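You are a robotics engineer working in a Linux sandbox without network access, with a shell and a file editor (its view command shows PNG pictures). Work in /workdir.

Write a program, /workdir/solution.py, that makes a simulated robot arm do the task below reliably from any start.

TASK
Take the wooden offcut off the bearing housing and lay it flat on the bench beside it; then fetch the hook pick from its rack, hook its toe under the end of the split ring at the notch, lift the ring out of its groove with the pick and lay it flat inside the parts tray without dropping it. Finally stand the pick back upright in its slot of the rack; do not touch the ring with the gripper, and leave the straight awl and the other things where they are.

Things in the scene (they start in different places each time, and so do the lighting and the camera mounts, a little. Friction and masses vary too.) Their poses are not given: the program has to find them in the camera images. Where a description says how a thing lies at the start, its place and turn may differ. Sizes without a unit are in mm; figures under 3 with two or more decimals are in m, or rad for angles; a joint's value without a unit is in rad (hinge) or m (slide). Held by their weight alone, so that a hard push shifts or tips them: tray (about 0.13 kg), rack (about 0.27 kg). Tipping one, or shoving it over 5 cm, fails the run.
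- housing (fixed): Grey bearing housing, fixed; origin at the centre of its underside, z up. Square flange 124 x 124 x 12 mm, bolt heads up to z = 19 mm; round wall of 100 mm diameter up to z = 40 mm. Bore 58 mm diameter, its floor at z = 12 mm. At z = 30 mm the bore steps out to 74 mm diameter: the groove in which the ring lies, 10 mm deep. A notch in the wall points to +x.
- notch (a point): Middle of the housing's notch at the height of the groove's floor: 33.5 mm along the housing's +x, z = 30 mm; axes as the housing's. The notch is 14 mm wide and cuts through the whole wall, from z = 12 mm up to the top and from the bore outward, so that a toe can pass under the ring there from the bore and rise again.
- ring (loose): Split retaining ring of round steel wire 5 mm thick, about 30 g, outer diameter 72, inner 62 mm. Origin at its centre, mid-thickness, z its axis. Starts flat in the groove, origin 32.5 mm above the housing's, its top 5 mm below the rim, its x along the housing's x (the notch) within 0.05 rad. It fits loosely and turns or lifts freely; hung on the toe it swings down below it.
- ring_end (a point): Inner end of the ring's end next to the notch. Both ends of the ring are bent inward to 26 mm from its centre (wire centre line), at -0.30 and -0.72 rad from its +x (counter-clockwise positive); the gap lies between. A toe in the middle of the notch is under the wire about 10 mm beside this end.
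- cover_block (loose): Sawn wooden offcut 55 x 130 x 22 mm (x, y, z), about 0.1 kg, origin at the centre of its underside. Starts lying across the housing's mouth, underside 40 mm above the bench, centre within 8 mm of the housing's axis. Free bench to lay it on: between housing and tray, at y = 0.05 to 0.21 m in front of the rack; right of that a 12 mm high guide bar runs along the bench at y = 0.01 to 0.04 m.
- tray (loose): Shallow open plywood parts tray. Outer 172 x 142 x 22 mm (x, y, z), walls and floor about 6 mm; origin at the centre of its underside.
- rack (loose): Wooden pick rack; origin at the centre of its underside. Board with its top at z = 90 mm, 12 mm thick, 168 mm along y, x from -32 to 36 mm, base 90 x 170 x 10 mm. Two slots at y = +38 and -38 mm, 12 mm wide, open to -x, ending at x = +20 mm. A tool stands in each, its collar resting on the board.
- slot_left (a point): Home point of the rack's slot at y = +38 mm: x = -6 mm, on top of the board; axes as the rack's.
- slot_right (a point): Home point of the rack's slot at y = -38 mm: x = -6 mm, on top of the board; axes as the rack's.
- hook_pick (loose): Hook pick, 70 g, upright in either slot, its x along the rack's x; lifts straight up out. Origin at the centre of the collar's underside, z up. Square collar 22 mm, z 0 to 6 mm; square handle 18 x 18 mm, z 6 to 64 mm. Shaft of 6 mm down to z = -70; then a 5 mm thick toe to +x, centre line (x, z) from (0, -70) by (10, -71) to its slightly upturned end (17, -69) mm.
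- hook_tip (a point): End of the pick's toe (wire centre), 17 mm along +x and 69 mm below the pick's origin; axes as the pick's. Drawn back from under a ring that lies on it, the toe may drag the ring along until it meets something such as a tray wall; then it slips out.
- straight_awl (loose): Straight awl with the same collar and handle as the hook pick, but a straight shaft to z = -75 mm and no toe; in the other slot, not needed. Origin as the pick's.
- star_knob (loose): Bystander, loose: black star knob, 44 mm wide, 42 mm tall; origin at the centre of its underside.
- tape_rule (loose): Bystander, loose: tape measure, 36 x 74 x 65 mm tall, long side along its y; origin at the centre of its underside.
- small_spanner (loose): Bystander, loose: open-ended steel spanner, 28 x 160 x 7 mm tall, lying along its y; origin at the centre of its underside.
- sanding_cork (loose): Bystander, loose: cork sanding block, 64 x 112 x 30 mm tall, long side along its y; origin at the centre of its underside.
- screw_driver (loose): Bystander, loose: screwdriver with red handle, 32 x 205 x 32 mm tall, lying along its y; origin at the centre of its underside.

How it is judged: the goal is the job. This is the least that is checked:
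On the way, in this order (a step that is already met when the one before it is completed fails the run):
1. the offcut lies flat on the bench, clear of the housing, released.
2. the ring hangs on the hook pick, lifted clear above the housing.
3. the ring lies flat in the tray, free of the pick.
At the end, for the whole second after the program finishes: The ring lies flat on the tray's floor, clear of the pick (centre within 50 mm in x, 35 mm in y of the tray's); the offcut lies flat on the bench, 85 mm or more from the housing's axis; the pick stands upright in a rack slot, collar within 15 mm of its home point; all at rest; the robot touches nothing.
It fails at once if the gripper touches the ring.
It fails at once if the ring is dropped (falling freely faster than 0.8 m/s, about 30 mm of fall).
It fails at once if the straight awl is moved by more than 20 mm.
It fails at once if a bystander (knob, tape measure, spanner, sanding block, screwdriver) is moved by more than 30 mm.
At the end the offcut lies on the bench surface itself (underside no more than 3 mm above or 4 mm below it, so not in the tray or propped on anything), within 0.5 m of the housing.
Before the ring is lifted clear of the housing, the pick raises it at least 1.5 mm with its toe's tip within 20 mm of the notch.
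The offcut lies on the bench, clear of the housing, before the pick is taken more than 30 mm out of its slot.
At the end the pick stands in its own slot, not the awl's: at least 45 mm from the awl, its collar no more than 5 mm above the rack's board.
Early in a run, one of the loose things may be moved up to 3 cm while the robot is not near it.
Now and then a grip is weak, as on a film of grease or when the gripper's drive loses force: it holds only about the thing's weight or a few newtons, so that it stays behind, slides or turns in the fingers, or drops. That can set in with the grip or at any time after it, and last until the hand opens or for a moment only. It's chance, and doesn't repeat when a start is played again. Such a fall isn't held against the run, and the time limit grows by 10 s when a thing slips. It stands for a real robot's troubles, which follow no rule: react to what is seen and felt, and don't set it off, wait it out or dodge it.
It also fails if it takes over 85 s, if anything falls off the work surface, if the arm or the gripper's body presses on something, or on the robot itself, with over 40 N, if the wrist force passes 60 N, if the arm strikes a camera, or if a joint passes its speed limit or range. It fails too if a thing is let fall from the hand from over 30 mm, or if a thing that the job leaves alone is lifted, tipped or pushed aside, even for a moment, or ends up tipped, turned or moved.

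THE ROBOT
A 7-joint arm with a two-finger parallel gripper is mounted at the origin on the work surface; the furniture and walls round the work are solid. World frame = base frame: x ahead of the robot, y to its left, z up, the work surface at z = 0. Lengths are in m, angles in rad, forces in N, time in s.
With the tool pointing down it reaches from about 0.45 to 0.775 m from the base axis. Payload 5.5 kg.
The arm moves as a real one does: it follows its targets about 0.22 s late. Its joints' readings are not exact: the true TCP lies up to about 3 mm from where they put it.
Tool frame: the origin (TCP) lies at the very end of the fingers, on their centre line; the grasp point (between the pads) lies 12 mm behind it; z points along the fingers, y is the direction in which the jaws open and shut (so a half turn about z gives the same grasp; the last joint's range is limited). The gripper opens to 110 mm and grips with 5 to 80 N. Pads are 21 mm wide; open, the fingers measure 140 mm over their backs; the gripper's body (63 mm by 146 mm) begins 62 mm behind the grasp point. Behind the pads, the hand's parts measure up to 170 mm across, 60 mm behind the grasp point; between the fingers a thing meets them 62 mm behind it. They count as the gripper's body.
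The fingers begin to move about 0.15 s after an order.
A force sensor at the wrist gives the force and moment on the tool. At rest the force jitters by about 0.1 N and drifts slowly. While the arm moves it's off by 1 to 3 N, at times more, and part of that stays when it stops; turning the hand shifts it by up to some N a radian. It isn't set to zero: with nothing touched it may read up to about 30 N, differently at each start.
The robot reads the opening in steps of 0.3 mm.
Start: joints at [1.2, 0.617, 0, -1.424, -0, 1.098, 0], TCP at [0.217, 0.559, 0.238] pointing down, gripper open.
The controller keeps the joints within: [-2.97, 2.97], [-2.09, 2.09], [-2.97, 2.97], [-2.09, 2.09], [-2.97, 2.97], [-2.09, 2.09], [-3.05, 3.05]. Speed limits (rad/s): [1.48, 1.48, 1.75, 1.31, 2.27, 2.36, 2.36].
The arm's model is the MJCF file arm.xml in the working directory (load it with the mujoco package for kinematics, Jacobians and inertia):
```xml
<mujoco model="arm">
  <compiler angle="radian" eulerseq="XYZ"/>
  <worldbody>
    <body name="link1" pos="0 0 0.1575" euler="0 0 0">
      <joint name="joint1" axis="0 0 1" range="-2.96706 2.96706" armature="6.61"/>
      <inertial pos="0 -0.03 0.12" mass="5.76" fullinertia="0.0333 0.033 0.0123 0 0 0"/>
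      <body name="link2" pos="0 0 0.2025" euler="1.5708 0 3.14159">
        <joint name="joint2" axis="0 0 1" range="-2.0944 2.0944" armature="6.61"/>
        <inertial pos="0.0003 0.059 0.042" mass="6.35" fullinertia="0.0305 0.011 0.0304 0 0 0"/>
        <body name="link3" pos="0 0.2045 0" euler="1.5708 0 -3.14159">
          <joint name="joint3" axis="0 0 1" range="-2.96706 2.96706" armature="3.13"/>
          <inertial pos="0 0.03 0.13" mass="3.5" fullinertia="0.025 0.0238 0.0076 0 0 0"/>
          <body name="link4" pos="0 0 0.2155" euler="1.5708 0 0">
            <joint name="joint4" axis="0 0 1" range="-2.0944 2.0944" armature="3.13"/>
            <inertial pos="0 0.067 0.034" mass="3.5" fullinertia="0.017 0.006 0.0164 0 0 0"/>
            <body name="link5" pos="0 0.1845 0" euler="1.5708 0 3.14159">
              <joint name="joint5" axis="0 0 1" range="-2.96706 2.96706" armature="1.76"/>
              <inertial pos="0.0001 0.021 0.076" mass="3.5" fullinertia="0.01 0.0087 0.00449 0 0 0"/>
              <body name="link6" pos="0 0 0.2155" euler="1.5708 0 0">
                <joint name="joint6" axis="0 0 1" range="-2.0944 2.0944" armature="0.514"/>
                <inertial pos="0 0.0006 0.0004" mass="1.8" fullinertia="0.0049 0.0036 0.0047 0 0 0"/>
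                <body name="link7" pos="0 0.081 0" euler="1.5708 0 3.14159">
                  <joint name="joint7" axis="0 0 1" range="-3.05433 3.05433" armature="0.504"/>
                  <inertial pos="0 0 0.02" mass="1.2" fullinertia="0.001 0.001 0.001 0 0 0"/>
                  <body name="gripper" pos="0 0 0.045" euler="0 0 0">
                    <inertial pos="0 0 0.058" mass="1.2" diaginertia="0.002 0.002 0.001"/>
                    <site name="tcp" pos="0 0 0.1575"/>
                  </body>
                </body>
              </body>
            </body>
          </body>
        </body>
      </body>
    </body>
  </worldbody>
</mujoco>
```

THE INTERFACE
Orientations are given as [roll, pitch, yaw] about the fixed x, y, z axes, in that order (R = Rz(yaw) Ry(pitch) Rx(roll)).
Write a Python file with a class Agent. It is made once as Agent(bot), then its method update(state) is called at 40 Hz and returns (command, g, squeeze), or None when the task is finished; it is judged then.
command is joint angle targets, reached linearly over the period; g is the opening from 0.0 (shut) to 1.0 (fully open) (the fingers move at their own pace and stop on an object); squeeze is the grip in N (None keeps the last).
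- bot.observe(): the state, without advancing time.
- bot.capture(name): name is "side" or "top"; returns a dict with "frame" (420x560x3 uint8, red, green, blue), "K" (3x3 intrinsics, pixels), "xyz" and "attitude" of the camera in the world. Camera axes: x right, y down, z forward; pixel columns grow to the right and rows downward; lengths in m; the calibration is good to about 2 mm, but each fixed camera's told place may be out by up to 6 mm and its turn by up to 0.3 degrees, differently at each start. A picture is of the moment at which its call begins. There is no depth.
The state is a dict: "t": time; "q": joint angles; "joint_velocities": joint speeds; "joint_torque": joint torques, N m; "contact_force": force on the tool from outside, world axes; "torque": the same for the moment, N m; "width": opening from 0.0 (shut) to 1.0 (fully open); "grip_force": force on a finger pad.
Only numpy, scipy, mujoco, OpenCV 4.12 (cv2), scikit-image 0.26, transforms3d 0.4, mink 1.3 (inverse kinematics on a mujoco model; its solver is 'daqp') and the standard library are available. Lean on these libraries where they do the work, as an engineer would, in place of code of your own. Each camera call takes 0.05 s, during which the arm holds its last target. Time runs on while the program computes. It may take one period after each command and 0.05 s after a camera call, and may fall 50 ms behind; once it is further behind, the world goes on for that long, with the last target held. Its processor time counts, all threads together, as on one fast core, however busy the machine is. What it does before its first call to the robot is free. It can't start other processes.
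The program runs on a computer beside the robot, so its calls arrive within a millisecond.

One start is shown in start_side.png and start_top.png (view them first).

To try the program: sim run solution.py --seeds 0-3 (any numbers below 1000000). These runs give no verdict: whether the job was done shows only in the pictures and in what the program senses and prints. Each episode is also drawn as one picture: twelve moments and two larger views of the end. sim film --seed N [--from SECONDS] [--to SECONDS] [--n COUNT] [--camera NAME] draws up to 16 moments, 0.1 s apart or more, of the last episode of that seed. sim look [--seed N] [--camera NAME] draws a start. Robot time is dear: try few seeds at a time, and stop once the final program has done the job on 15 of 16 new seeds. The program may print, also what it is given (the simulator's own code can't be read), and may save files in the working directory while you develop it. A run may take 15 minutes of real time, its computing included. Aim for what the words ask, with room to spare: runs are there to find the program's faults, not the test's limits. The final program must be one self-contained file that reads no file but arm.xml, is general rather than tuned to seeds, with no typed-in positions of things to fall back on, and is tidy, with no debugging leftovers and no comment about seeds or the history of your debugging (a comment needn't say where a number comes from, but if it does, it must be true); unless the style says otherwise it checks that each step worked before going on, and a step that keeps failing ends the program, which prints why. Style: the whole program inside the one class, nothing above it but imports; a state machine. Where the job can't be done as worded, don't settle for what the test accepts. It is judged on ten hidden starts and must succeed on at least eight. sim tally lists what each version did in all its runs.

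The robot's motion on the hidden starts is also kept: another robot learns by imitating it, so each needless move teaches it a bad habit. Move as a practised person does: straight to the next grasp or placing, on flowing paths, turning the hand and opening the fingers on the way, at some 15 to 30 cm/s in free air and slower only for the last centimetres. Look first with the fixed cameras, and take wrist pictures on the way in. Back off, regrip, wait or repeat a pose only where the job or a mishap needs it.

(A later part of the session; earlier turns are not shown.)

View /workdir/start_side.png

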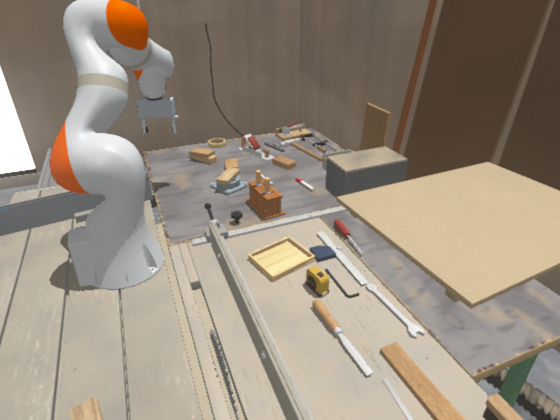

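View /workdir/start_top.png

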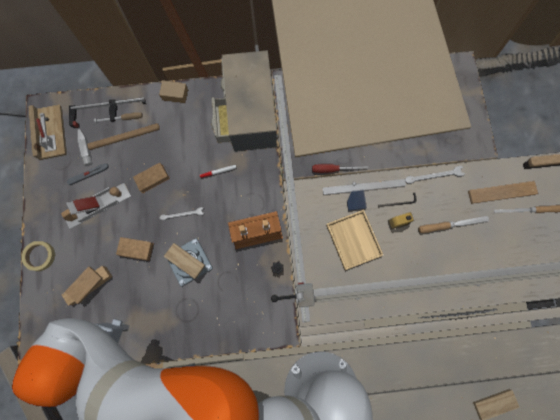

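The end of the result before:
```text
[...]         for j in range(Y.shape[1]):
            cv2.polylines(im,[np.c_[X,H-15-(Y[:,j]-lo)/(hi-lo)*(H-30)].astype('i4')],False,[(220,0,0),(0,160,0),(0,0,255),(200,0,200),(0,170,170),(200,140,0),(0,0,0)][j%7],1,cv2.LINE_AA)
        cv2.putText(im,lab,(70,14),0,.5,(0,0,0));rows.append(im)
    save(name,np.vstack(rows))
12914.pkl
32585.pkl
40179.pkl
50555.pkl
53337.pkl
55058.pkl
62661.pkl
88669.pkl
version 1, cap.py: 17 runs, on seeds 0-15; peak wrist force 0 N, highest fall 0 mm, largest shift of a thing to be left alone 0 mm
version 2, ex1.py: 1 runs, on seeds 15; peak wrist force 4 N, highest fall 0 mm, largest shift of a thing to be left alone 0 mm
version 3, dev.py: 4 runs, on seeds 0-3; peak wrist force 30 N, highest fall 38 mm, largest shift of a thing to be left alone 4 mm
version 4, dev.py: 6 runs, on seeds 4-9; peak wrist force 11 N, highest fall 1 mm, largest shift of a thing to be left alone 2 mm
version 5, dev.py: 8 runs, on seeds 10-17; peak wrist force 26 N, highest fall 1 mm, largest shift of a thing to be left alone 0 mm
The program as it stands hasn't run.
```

```bash
cd /workdir && sed -n 330,765p solution.py
```

View /workdir/start_side.png

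```text
        yield from self.go(heel(.008, .073, lane), .08)
        for x, z in ((.030, .069), (.052, .0645), (.072, .056), (.088, .042), (.097, .027), (.099, .0135)):
            if not (yield from self.go(heel(x, z, lane), .065, guard="push")):
                self.x[self.at["held"][2]] -= self.heel_height() - .0095  # the toe is on the floor
        yield from self.go(heel(.056, .0135, lane), .07)
        centre, _ = self.ring_in_tray(self.look("side"), lane, (0, .15))
        back = max(.029, (centre or 0) - .022)
        yield from self.go(heel(back, .0135, lane), .07)
        yield from self.wait(.25)
        yield from self.go(heel(back + .003, .035, lane), .12)
        yield from self.go(heel(back + .003, .12, lane), .16)

        side = self.look("side")
        self.pick_slip(side)
        on_toe = np.arcsin(np.clip((self.heel_height() - .004) / (2 * self.RING_RADIUS), .3, 1))
        left_at, slope = self.ring_in_tray(side, lane, (0, on_toe - .1, on_toe))
        if left_at is None and centre is None:
            return self.retry("the ring does not hang on the toe", self.hook_ring)
        if left_at is None or slope:
            return self.retry("the ring does not come off the toe", self.lay_ring)
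        self.ring_laid = True
        return self.return_pick

    def return_pick(self):
        yield from self.travel(self.hand_for(self.frame((0, 0, .105)) @ self.home(self.slot)))
        return self.seat_pick

    def seat_pick(self):
        """Lower the pick through its slot and let go; if the ring is still to do, grip it afresh."""
        missed = "the pick does not go into its slot"
        aside = (0, .003, -.003)[self.failures[missed]]

        def above(height):
            return self.hand_for(self.home(self.slot) @ self.frame((0, aside, height)))

        for height, speed in ((.06, .07), (.015, .12), (.001, .05)):
            if self.heel_height() > .020 + height and not (yield from self.go(above(height), speed, guard="push")):
                if self.heel_height() > .07:
                    yield from self.go(above(.105), .1)
                    self.follow(self.look("side"), "rack")
                    return self.retry(missed, self.return_pick)
                break
        yield from self.release(.046)
        yield from self.rise(.09)
        yield from self.wait(self.SETTLE)
        if not self.tool_stands(self.look("side"), self.slot):
            return self.retry("the pick does not stand in its slot", None, limit=1)
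        return None if self.ring_laid else self.grasp_pick

    def find_offcut(self):
        """Look for a lost offcut: from where the hand is, and failing that with the arm swung aside."""
        lost_at = self.decode(self.aim)[:3, 3]
        self.opening, self.dangling = .074, False
        yield from self.wait(.2)
        yield from self.rise(max(.03, .2 - self.aim[2]))
        yield from self.wait(self.SETTLE)
        found = self.rediscover_offcut(lost_at, self.look("side"))
        if not found:
            yield from self.travel(self.decode((self.aim[0] + (.8 if self.aim[0] < .3 else -.8), .52, .25, 0, 0, 0)))
            yield from self.wait(self.SETTLE)
            found = self.rediscover_offcut(lost_at, self.look("top"), self.look("side"))
        if not found:
            return self.retry("the offcut is lost and not to be seen lying flat", None, limit=1)
        return self.retry("the offcut does not stay in the hand", self.grasp_offcut)

    def find_pick(self):
        self.opening = .046
        yield from self.wait(.2)
        yield from self.rise(max(.03, .2 - self.aim[2]))
        yield from self.wait(self.SETTLE)
        if not self.tool_stands(self.look("side"), self.slot):
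            return self.retry("the pick has fallen outside its slot", None, limit=1)
        return None if self.ring_laid else self.retry("the pick does not stay in the hand", self.grasp_pick)

    # ------------------------------------------------------------------ geometry

    @staticmethod
    def frame(xyz=(0, 0, 0), turn=(0, 0, 0)):
        T = np.eye(4)
        T[:3, :3] = cv2.Rodrigues(np.array(turn, float))[0]
        T[:3, 3] = xyz
        return T

    @staticmethod
    def apply(T, points):
        return np.asarray(points) @ T[:3, :3].T + T[:3, 3]

    @staticmethod
    def heading(T):
        return np.arctan2(T[1, 0], T[0, 0])

    @staticmethod
    def circle(radius, z, angles):
        return np.stack(np.broadcast_arrays(radius * np.cos(angles), radius * np.sin(angles), z), -1)

    @staticmethod
    def lattice(xs, ys, zs):
        return np.stack(np.meshgrid(xs, ys, zs), -1).reshape(-1, 3)

    def corners(self, box, T):
        return self.apply(T, list(itertools.product(box[0:2], box[2:4], box[4:6])))

    def home(self, slot, x=None):
        return self.place_of("rack", x) @ self.frame((-.006, slot, .090))

    def handle(self, slot):
        return self.corners(self.HANDLE, self.home(slot))

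    def solids(self, name):
        return [self.corners(box, self.place_of(name)) for box in self.SHAPES[name]]

    @staticmethod
    def hand_boxes(opening):
        """The gripper's body and its two fingers, in the tool frame."""
        half = opening / 2
        return [(-.032, .032, -.085, .085, -.16, -.070), (-.011, .011, half, half + .016, -.075, 0),
                (-.011, .011, -half - .016, -half, -.075, 0)]

    # ------------------------------------------------------------------ motion

    def kinematics(self, q):
        self.data.qpos[:] = q
        mujoco.mj_kinematics(self.model, self.data)
        mujoco.mj_comPos(self.model, self.data)
        T, jac = np.eye(4), np.zeros((6, 7))
        T[:3, :3], T[:3, 3] = self.data.site_xmat[0].reshape(3, 3), self.data.site_xpos[0]
        mujoco.mj_jacSite(self.model, self.data, jac[:3], jac[3:], 0)
        return T, jac

    def encode(self, T):
        """A hand pose as (bearing, radius, height, tilt about x, tilt about y, twist); moves are straight in these."""
        axis = np.cross((0, 0, -1), T[:3, 2])
        tilt = axis / np.sinc(np.arcsin(min(1, np.linalg.norm(axis))) / np.pi)
        bearing = np.arctan2(T[1, 3], T[0, 3])
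        twist = (bearing - self.heading(self.frame(turn=-tilt) @ T)) % (2 * np.pi) - np.pi
        return np.array([bearing, np.hypot(T[0, 3], T[1, 3]), T[2, 3], tilt[0], tilt[1], twist])

    def decode(self, pose):
        bearing, radius, height, tilt_x, tilt_y, twist = pose
        tilted = self.frame(self.circle(radius, height, bearing), (tilt_x, tilt_y, 0))
        return tilted @ self.frame(turn=(0, 0, bearing + np.pi - twist)) @ self.DOWN

    def twist(self, T):
        return self.encode(T)[5]

    def solve(self, pose):
        """Joint targets that put the true hand at the pose."""
        offsets = self.x[self.at["arm"]]
        self.ik.update(self.q + offsets)
        self.reach_task.set_target(mink.SE3.from_matrix(self.decode(pose)))
        for _ in range(2):
            velocity = mink.solve_ik(self.ik, [self.reach_task, self.posture_task], 1., "daqp", 1e-6,
                                     limits=self.limits)
            self.ik.integrate_inplace(velocity, 1.)
        return self.ik.q - offsets

    def go(self, goal, speed, guard=None):
        """Move the aim to the goal. The arm follows later, so legs run into each other. False if stopped by contact."""
        calm, goal = np.median(self.wrenches, 0), self.encode(goal)
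        while True:
            rest = goal - self.aim
            seconds = max(np.linalg.norm(rest[:3] * (self.aim[1], 1, 1)) / speed,
                          np.linalg.norm(rest[3:5]) / .8, abs(rest[5]) / 1.5)
            ticks = max(1, np.ceil(seconds / self.DT - 1e-6))
            q = self.solve(self.aim + rest / ticks)
            haste = np.max(np.abs(q - self.q) / self.SPEED_LIMITS) / (.75 * self.DT)
            if haste > 1:
                ticks, q = ticks * haste, self.q + (q - self.q) / haste
            self.aim, self.q = self.aim + rest / ticks, q
            yield
            if self.stopped_by(guard, calm):
                return False
            if ticks == 1:
                return True

    def wait(self, seconds, guard=None):
        calm = np.median(self.wrenches, 0)
        for _ in range(round(seconds / self.DT)):
            yield
            if self.stopped_by(guard, calm):
                return False
        return True

    def stopped_by(self, guard, calm):
        """Halt on contact. "push" heeds the force; "touch" also the moment, which tells of a light sideways touch."""
        force, moment = np.linalg.norm((self.wrenches[-1] - calm).reshape(2, 3), axis=1)
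        contact = guard is not None and (force > 8 or guard == "touch" and moment > .4)
        if contact:
            self.halt()
        return contact

    def halt(self):
        self.q = np.array(self.state["q"])
        self.trail.extend([self.q] * len(self.trail))
        self.aim = self.encode(self.hand(self.x, self.kinematics(self.q)))

    def rise(self, height):
        yield from self.go(self.frame((0, 0, height)) @ self.decode(self.aim), .2)

    def travel(self, goal, speed=.26, load=None):
        """Go to the goal on the lowest arch that takes the hand and its load over everything on the way."""
        parts = [(box, np.eye(4)) for box in self.hand_boxes(self.opening)]
        if self.dangling:
            parts.append(((-.05, .05, -.028, .028, 0, .075), np.eye(4)))
        if self.held:
            parts.append((self.LOADS[load or self.held], self.in_hand()))
        points = np.vstack([self.apply(T, self.lattice(np.linspace(*box[0:2], 3), np.linspace(*box[2:4], 4), box[4:6]))
                            for box, T in parts])
        share = np.linspace(0, 1, 25)
        path = self.aim + share[:, None] * (self.encode(goal) - self.aim)
        to_rack = np.linalg.inv(self.place_of("rack"))
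        for pose in path[1:-1]:
            x, y, z = self.apply(to_rack @ self.decode(pose), points).T
            floor = np.where((np.abs(x) < .06) & (np.abs(y) < .11), .11, .05)
            floor[(np.abs(x + .006) < .04) & (np.abs(y) < .08)] = .175
            pose[2] += max(0, np.max(floor - z))
        i = 0
        while i < len(share) - 1:
            slopes = (path[i + 1:, 2] - path[i, 2]) / (share[i + 1:] - share[i])
            i += 1 + np.flatnonzero(slopes > slopes.max() - 1e-6)[-1]
            yield from self.go(self.decode(path[i]), speed)

    def close_on(self, name, squeeze):
        yield from self.wait(.3)
        self.squeeze = squeeze
        while self.opening > self.WIDTHS[name] - .012:
            self.opening -= .15 * self.DT
            yield
        yield from self.wait(.05)

    def release(self, opening):
        yield from self.wait(.35, guard="push")
        self.held, self.opening = None, opening
        yield from self.wait(.25)

    def holds(self, name):
        return abs(self.state["width"] * self.STROKE - self.WIDTHS[name]) < .005

    def grip_is_weak(self):
        return self.state["grip_force"] < self.squeeze / 2

    def heel_height(self):
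        return self.apply(self.place_of("held", kin=self.kinematics(self.state["q"])), self.HEEL)[2]

    # ------------------------------------------------------------------ filter

    def hand(self, x, kin):
        """The true pose of the hand, given the pose and Jacobian at the joint readings."""
        T, jac = kin
        error = jac @ x[self.at["arm"]]
        true = self.frame(turn=error[3:]) @ T
        true[:3, 3] = T[:3, 3] + error[:3]
        return true

    def in_hand(self, x=None):
        offset = (self.x if x is None else x)[self.at["held"]]
        return self.nominal_hold @ self.frame(offset[:3], offset[3:])

    def hand_for(self, T):
        return T @ np.linalg.inv(self.in_hand())

    def place_of(self, name, x=None, kin=None):
        x = self.x if x is None else x
        if name == "held":
            return self.hand(x, kin) @ self.in_hand(x)
        along, across, yaw = x[self.at[name]]
        return self.frame((along, across, self.offcut_z if name == "offcut" else 0), (0, 0, yaw))

    def forget(self, name, value, sigma=None):
        i = self.at[name]
        self.x[i] = value
        self.cov[i, :] = self.cov[:, i] = 0
        self.cov[i, i] = np.square(self.PRIORS[name] if sigma is None else sigma)

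    def jacobian(self, f, x, names):
        value = f(x)
        jac = np.zeros((len(value), len(x)))
        for i in np.concatenate([self.at[name] for name in names]):
            nudged = x.copy()
            nudged[i] += 1e-6
            jac[:, i] = (f(nudged) - value) * 1e6
        return value, jac

    def posterior(self, x, residual, jac, weight):
        """Mean and covariance given weighted residuals that were linearised at x."""
        gain = jac.T * weight
        cov = np.linalg.inv(np.linalg.inv(self.cov) + gain @ jac)
        return self.x - cov @ gain @ (residual + jac @ (self.x - x)), cov

    def take(self, name, grasp, place, free):
        """The jaws centre and square a thing; along its two free axes it stays where it stood."""
        self.held, self.nominal_hold = name, np.linalg.inv(grasp)
        self.forget("held", 0, [.02 if axis in free else .0003 for axis in range(3)] + [.003] * 3)
        kin = self.kinematics(self.state["q"])
        residual, jac = self.jacobian(lambda x: (np.linalg.inv(place(x)) @ self.place_of("held", x, kin))[free, 3],
                                      self.x, ["offcut", "rack", "held", "arm"])
        self.x, self.cov = self.posterior(self.x, residual, jac, np.full(2, .0005 ** -2))

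    # ------------------------------------------------------------------ pictures

    def look(self, camera):
        state = self.bot.observe()
        return self.make_view(camera, self.bot.capture(camera), state)

    def make_view(self, camera, shot, state):
        rgb = shot["frame"].astype(np.float32) + 4
        kin = self.kinematics(state["q"])
        shoulder, elbow, wrist, flange = (self.data.body(body).xpos + radius * self.ball for body, radius in
                                          (("link2", .10), ("link4", .09), ("link6", .085), ("gripper", .055)))
        robot = [np.vstack(pair) for pair in ((shoulder, elbow), (elbow, wrist), (wrist, flange))]
        robot += [self.corners(box, kin[0]) for box in self.hand_boxes(state["width"] * self.STROKE)]
        return dict(camera=camera, K=np.array(shot["K"]), xyz=np.array(shot["xyz"]), kin=kin, robot=robot,
                    R=Rotation.from_euler("xyz", shot["attitude"]).as_matrix(),
                    warmth=np.log(rgb[..., 0] / rgb[..., 2]), light=np.log(rgb[..., 1]))

    def project(self, view, points, x=None):
        error = (self.x if x is None else x)[self.at[view["camera"]]]
        p = (points - view["xyz"] - error[:3]) @ (cv2.Rodrigues(error[3:])[0] @ view["R"])
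        return p[..., :2] / p[..., 2:] * np.diag(view["K"])[:2] + view["K"][:2, 2]

    @staticmethod
    def sample(image, pixels):
        grid = pixels.reshape(len(pixels), -1, 2).astype(np.float32)
        values = cv2.remap(image, grid, None, cv2.INTER_LINEAR, borderMode=cv2.BORDER_REPLICATE)
        return values.reshape(pixels.shape[:-1])

    def cover(self, view, solids):
        """An image that is 1 on and just beside the convex solids."""
        mask = np.zeros(view["warmth"].shape, np.uint8)
        for solid in solids:
            cv2.fillConvexPoly(mask, cv2.convexHull(np.round(16 * self.project(view, solid)).astype(np.int32)), 1,
                               shift=4)
        return cv2.dilate(mask, cv2.getStructuringElement(cv2.MORPH_CROSS, (3, 3)))

    def hidden(self, view, name, covers=()):
        """Where the outline of the named thing can't be trusted to show."""
        solids = view["robot"] + [self.handle(self.LEFT), self.handle(self.RIGHT)] + list(covers)
        if name != "rack" and view["camera"] == "side":
            solids += self.solids("rack")
        return self.cover(view, solids)

    def plan_pixels(self, view, z):
        X, Y = np.meshgrid(self.XS, self.YS)
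        return self.project(view, np.dstack([X, Y, np.full_like(X, z)]))

    def plan_cells(self, points):
        return (points[..., :2] - (self.XS[0], self.YS[0])) / self.GRID

    # ------------------------------------------------------------------ finding things by their outlines

    def outline(self, view, T, boxes, mask=None, x=None):
        """Points on the silhouette of the boxes placed at T, in their own frame, with outward image normals."""
        hulls, points, normals, owner = [], [], [], []
        for k, box in enumerate(boxes):
            solid = self.corners(box, T)
            pixels = self.project(view, solid, x)
            order = cv2.convexHull(pixels.astype(np.float32), returnPoints=False)[:, 0]
            pixels, solid = pixels[order], solid[order]
            edges = np.roll(pixels, -1, 0) - pixels
            spans = np.linalg.norm(edges, axis=1)
            outward = edges[:, ::-1] * (1, -1) / spans[:, None]
            hulls.append((outward, (pixels * outward).sum(1)))
            for a, b, normal, span in zip(solid, np.roll(solid, -1, 0), outward, spans):
                along = np.arange(1, span - .9)[:, None] / span
                points.append(a + along * (b - a))
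                normals.append(np.tile(normal, (len(along), 1)))
                owner += [k] * len(along)
        points, normals, owner = np.vstack(points), np.vstack(normals), np.array(owner)
        pixels = self.project(view, points, x)
        free = np.ones(len(points), bool) if mask is None else self.sample(mask, pixels) == 0
        for k, (outward, offset) in enumerate(hulls):
            free &= (owner == k) | ((pixels @ outward.T - offset).max(1) > .5)
        return self.apply(np.linalg.inv(T), points[free]), normals[free]

    def outline_scores(self, views, name, poses_for, shifts, covers=()):
        """Share of the outline that lies on edges, for each pose from poses_for(view) and each shift in its frame."""
        contrast = {"rack": .4, "housing": -.15}.get(name, .15)
        total = count = 0
        for view in views:
            mask, matches, seen = self.hidden(view, name, covers), [], []
            for T in poses_for(view):
                points, normals = (part[::2] for part in self.outline(view, T, self.SHAPES[name]))
                pixels = self.project(view, self.apply(T, shifts[:, None] + points))
                drop = self.sample(view["warmth"], pixels - normals) - self.sample(view["warmth"], pixels + normals)
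                shows = self.sample(mask, pixels) == 0
                matches.append((np.clip(drop / contrast, -.3, 1) * shows).sum(1))
                seen.append(shows.sum(1))
            total, count = total + np.array(matches), count + np.array(seen)
        return total / (count + 6)

    def scan(self, views, name, centre, yaws, radius, step, covers=()):
        """Restart a thing's estimate at its best-matching place about the centre; return the score."""
        span = np.arange(-radius, radius + step / 2, step)
        shifts = self.lattice(span, span, [0])
        poses = [self.frame((*centre[:2], self.place_of(name)[2, 3]), (0, 0, yaw)) for yaw in yaws]
        scores = self.outline_scores(views, name, lambda view: poses, shifts, covers)
        i, j = np.unravel_index(scores.argmax(), scores.shape)
        self.forget(name, (*self.apply(poses[i], shifts[j])[:2], yaws[i]))
        return scores[i, j]

    def fit(self, view, name, covers=(), reaches=(4, 2.5, 2)):
        """Feed a thing's silhouette to the filter, if enough of it matches. Reaches are search widths in pixels."""
        names = [view["camera"], name] + (["arm"] if name == "held" else [])
        boxes = self.SHAPES[self.held if name == "held" else name]
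        warmth = -view["warmth"] if name == "housing" else view["warmth"]
        shrink = .22 if name == "rack" else .08  # edges of the warmth image lie this many pixels inside
        mask, x = self.hidden(view, name, covers), self.x
        for reach in reaches:
            T = self.place_of(name, x, view["kin"])
            points, normals = self.outline(view, T, boxes, mask, x)
            if len(points) < 15:
                return False
            pixels = self.project(view, self.apply(T, points), x)
            steps = np.arange(-reach - 1.5, reach + 1.51, .25)
            profile = self.sample(warmth, pixels[:, None] + steps[:, None] * normals[:, None])
            drop, steps = profile[:, :-6] - profile[:, 6:], steps[3:-3]
            peak = 3 + np.argmax((drop * np.exp(-.5 * (steps / reach) ** 2))[:, 3:-3], 1)
            height = drop[np.arange(len(peak)), peak]
            mass = np.clip(drop - height[:, None] / 2, 0, None) * (np.abs(steps - steps[peak, None]) < 1.6) + 1e-9
            misfit = offset = (mass * steps).sum(1) / mass.sum(1) + shrink
            _, jac = self.jacobian(lambda x: (normals * self.project(
                view, self.apply(self.place_of(name, x, view["kin"]), points), x)).sum(1), x, names)
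            for scale in (reach, 1, .6):
                better, cov = self.posterior(x, -offset, jac, (height > .05) / (1 + (misfit / scale) ** 2) ** 2)
                misfit = offset - jac @ (better - x)
            x = better
        if np.mean((height > .05) & (np.abs(misfit) < 1)) < .55:
            return False
        self.x, self.cov = x, cov
        return True

    def rectangles(self, plan, levels, size):
        """Warm blobs of the plan that look like a rectangle of the given size, as (misfit, x, y, yaw)."""
        found = []
        for level in levels:
            mask = cv2.morphologyEx((plan > level).astype(np.uint8), cv2.MORPH_OPEN, np.ones((3, 3)))
```

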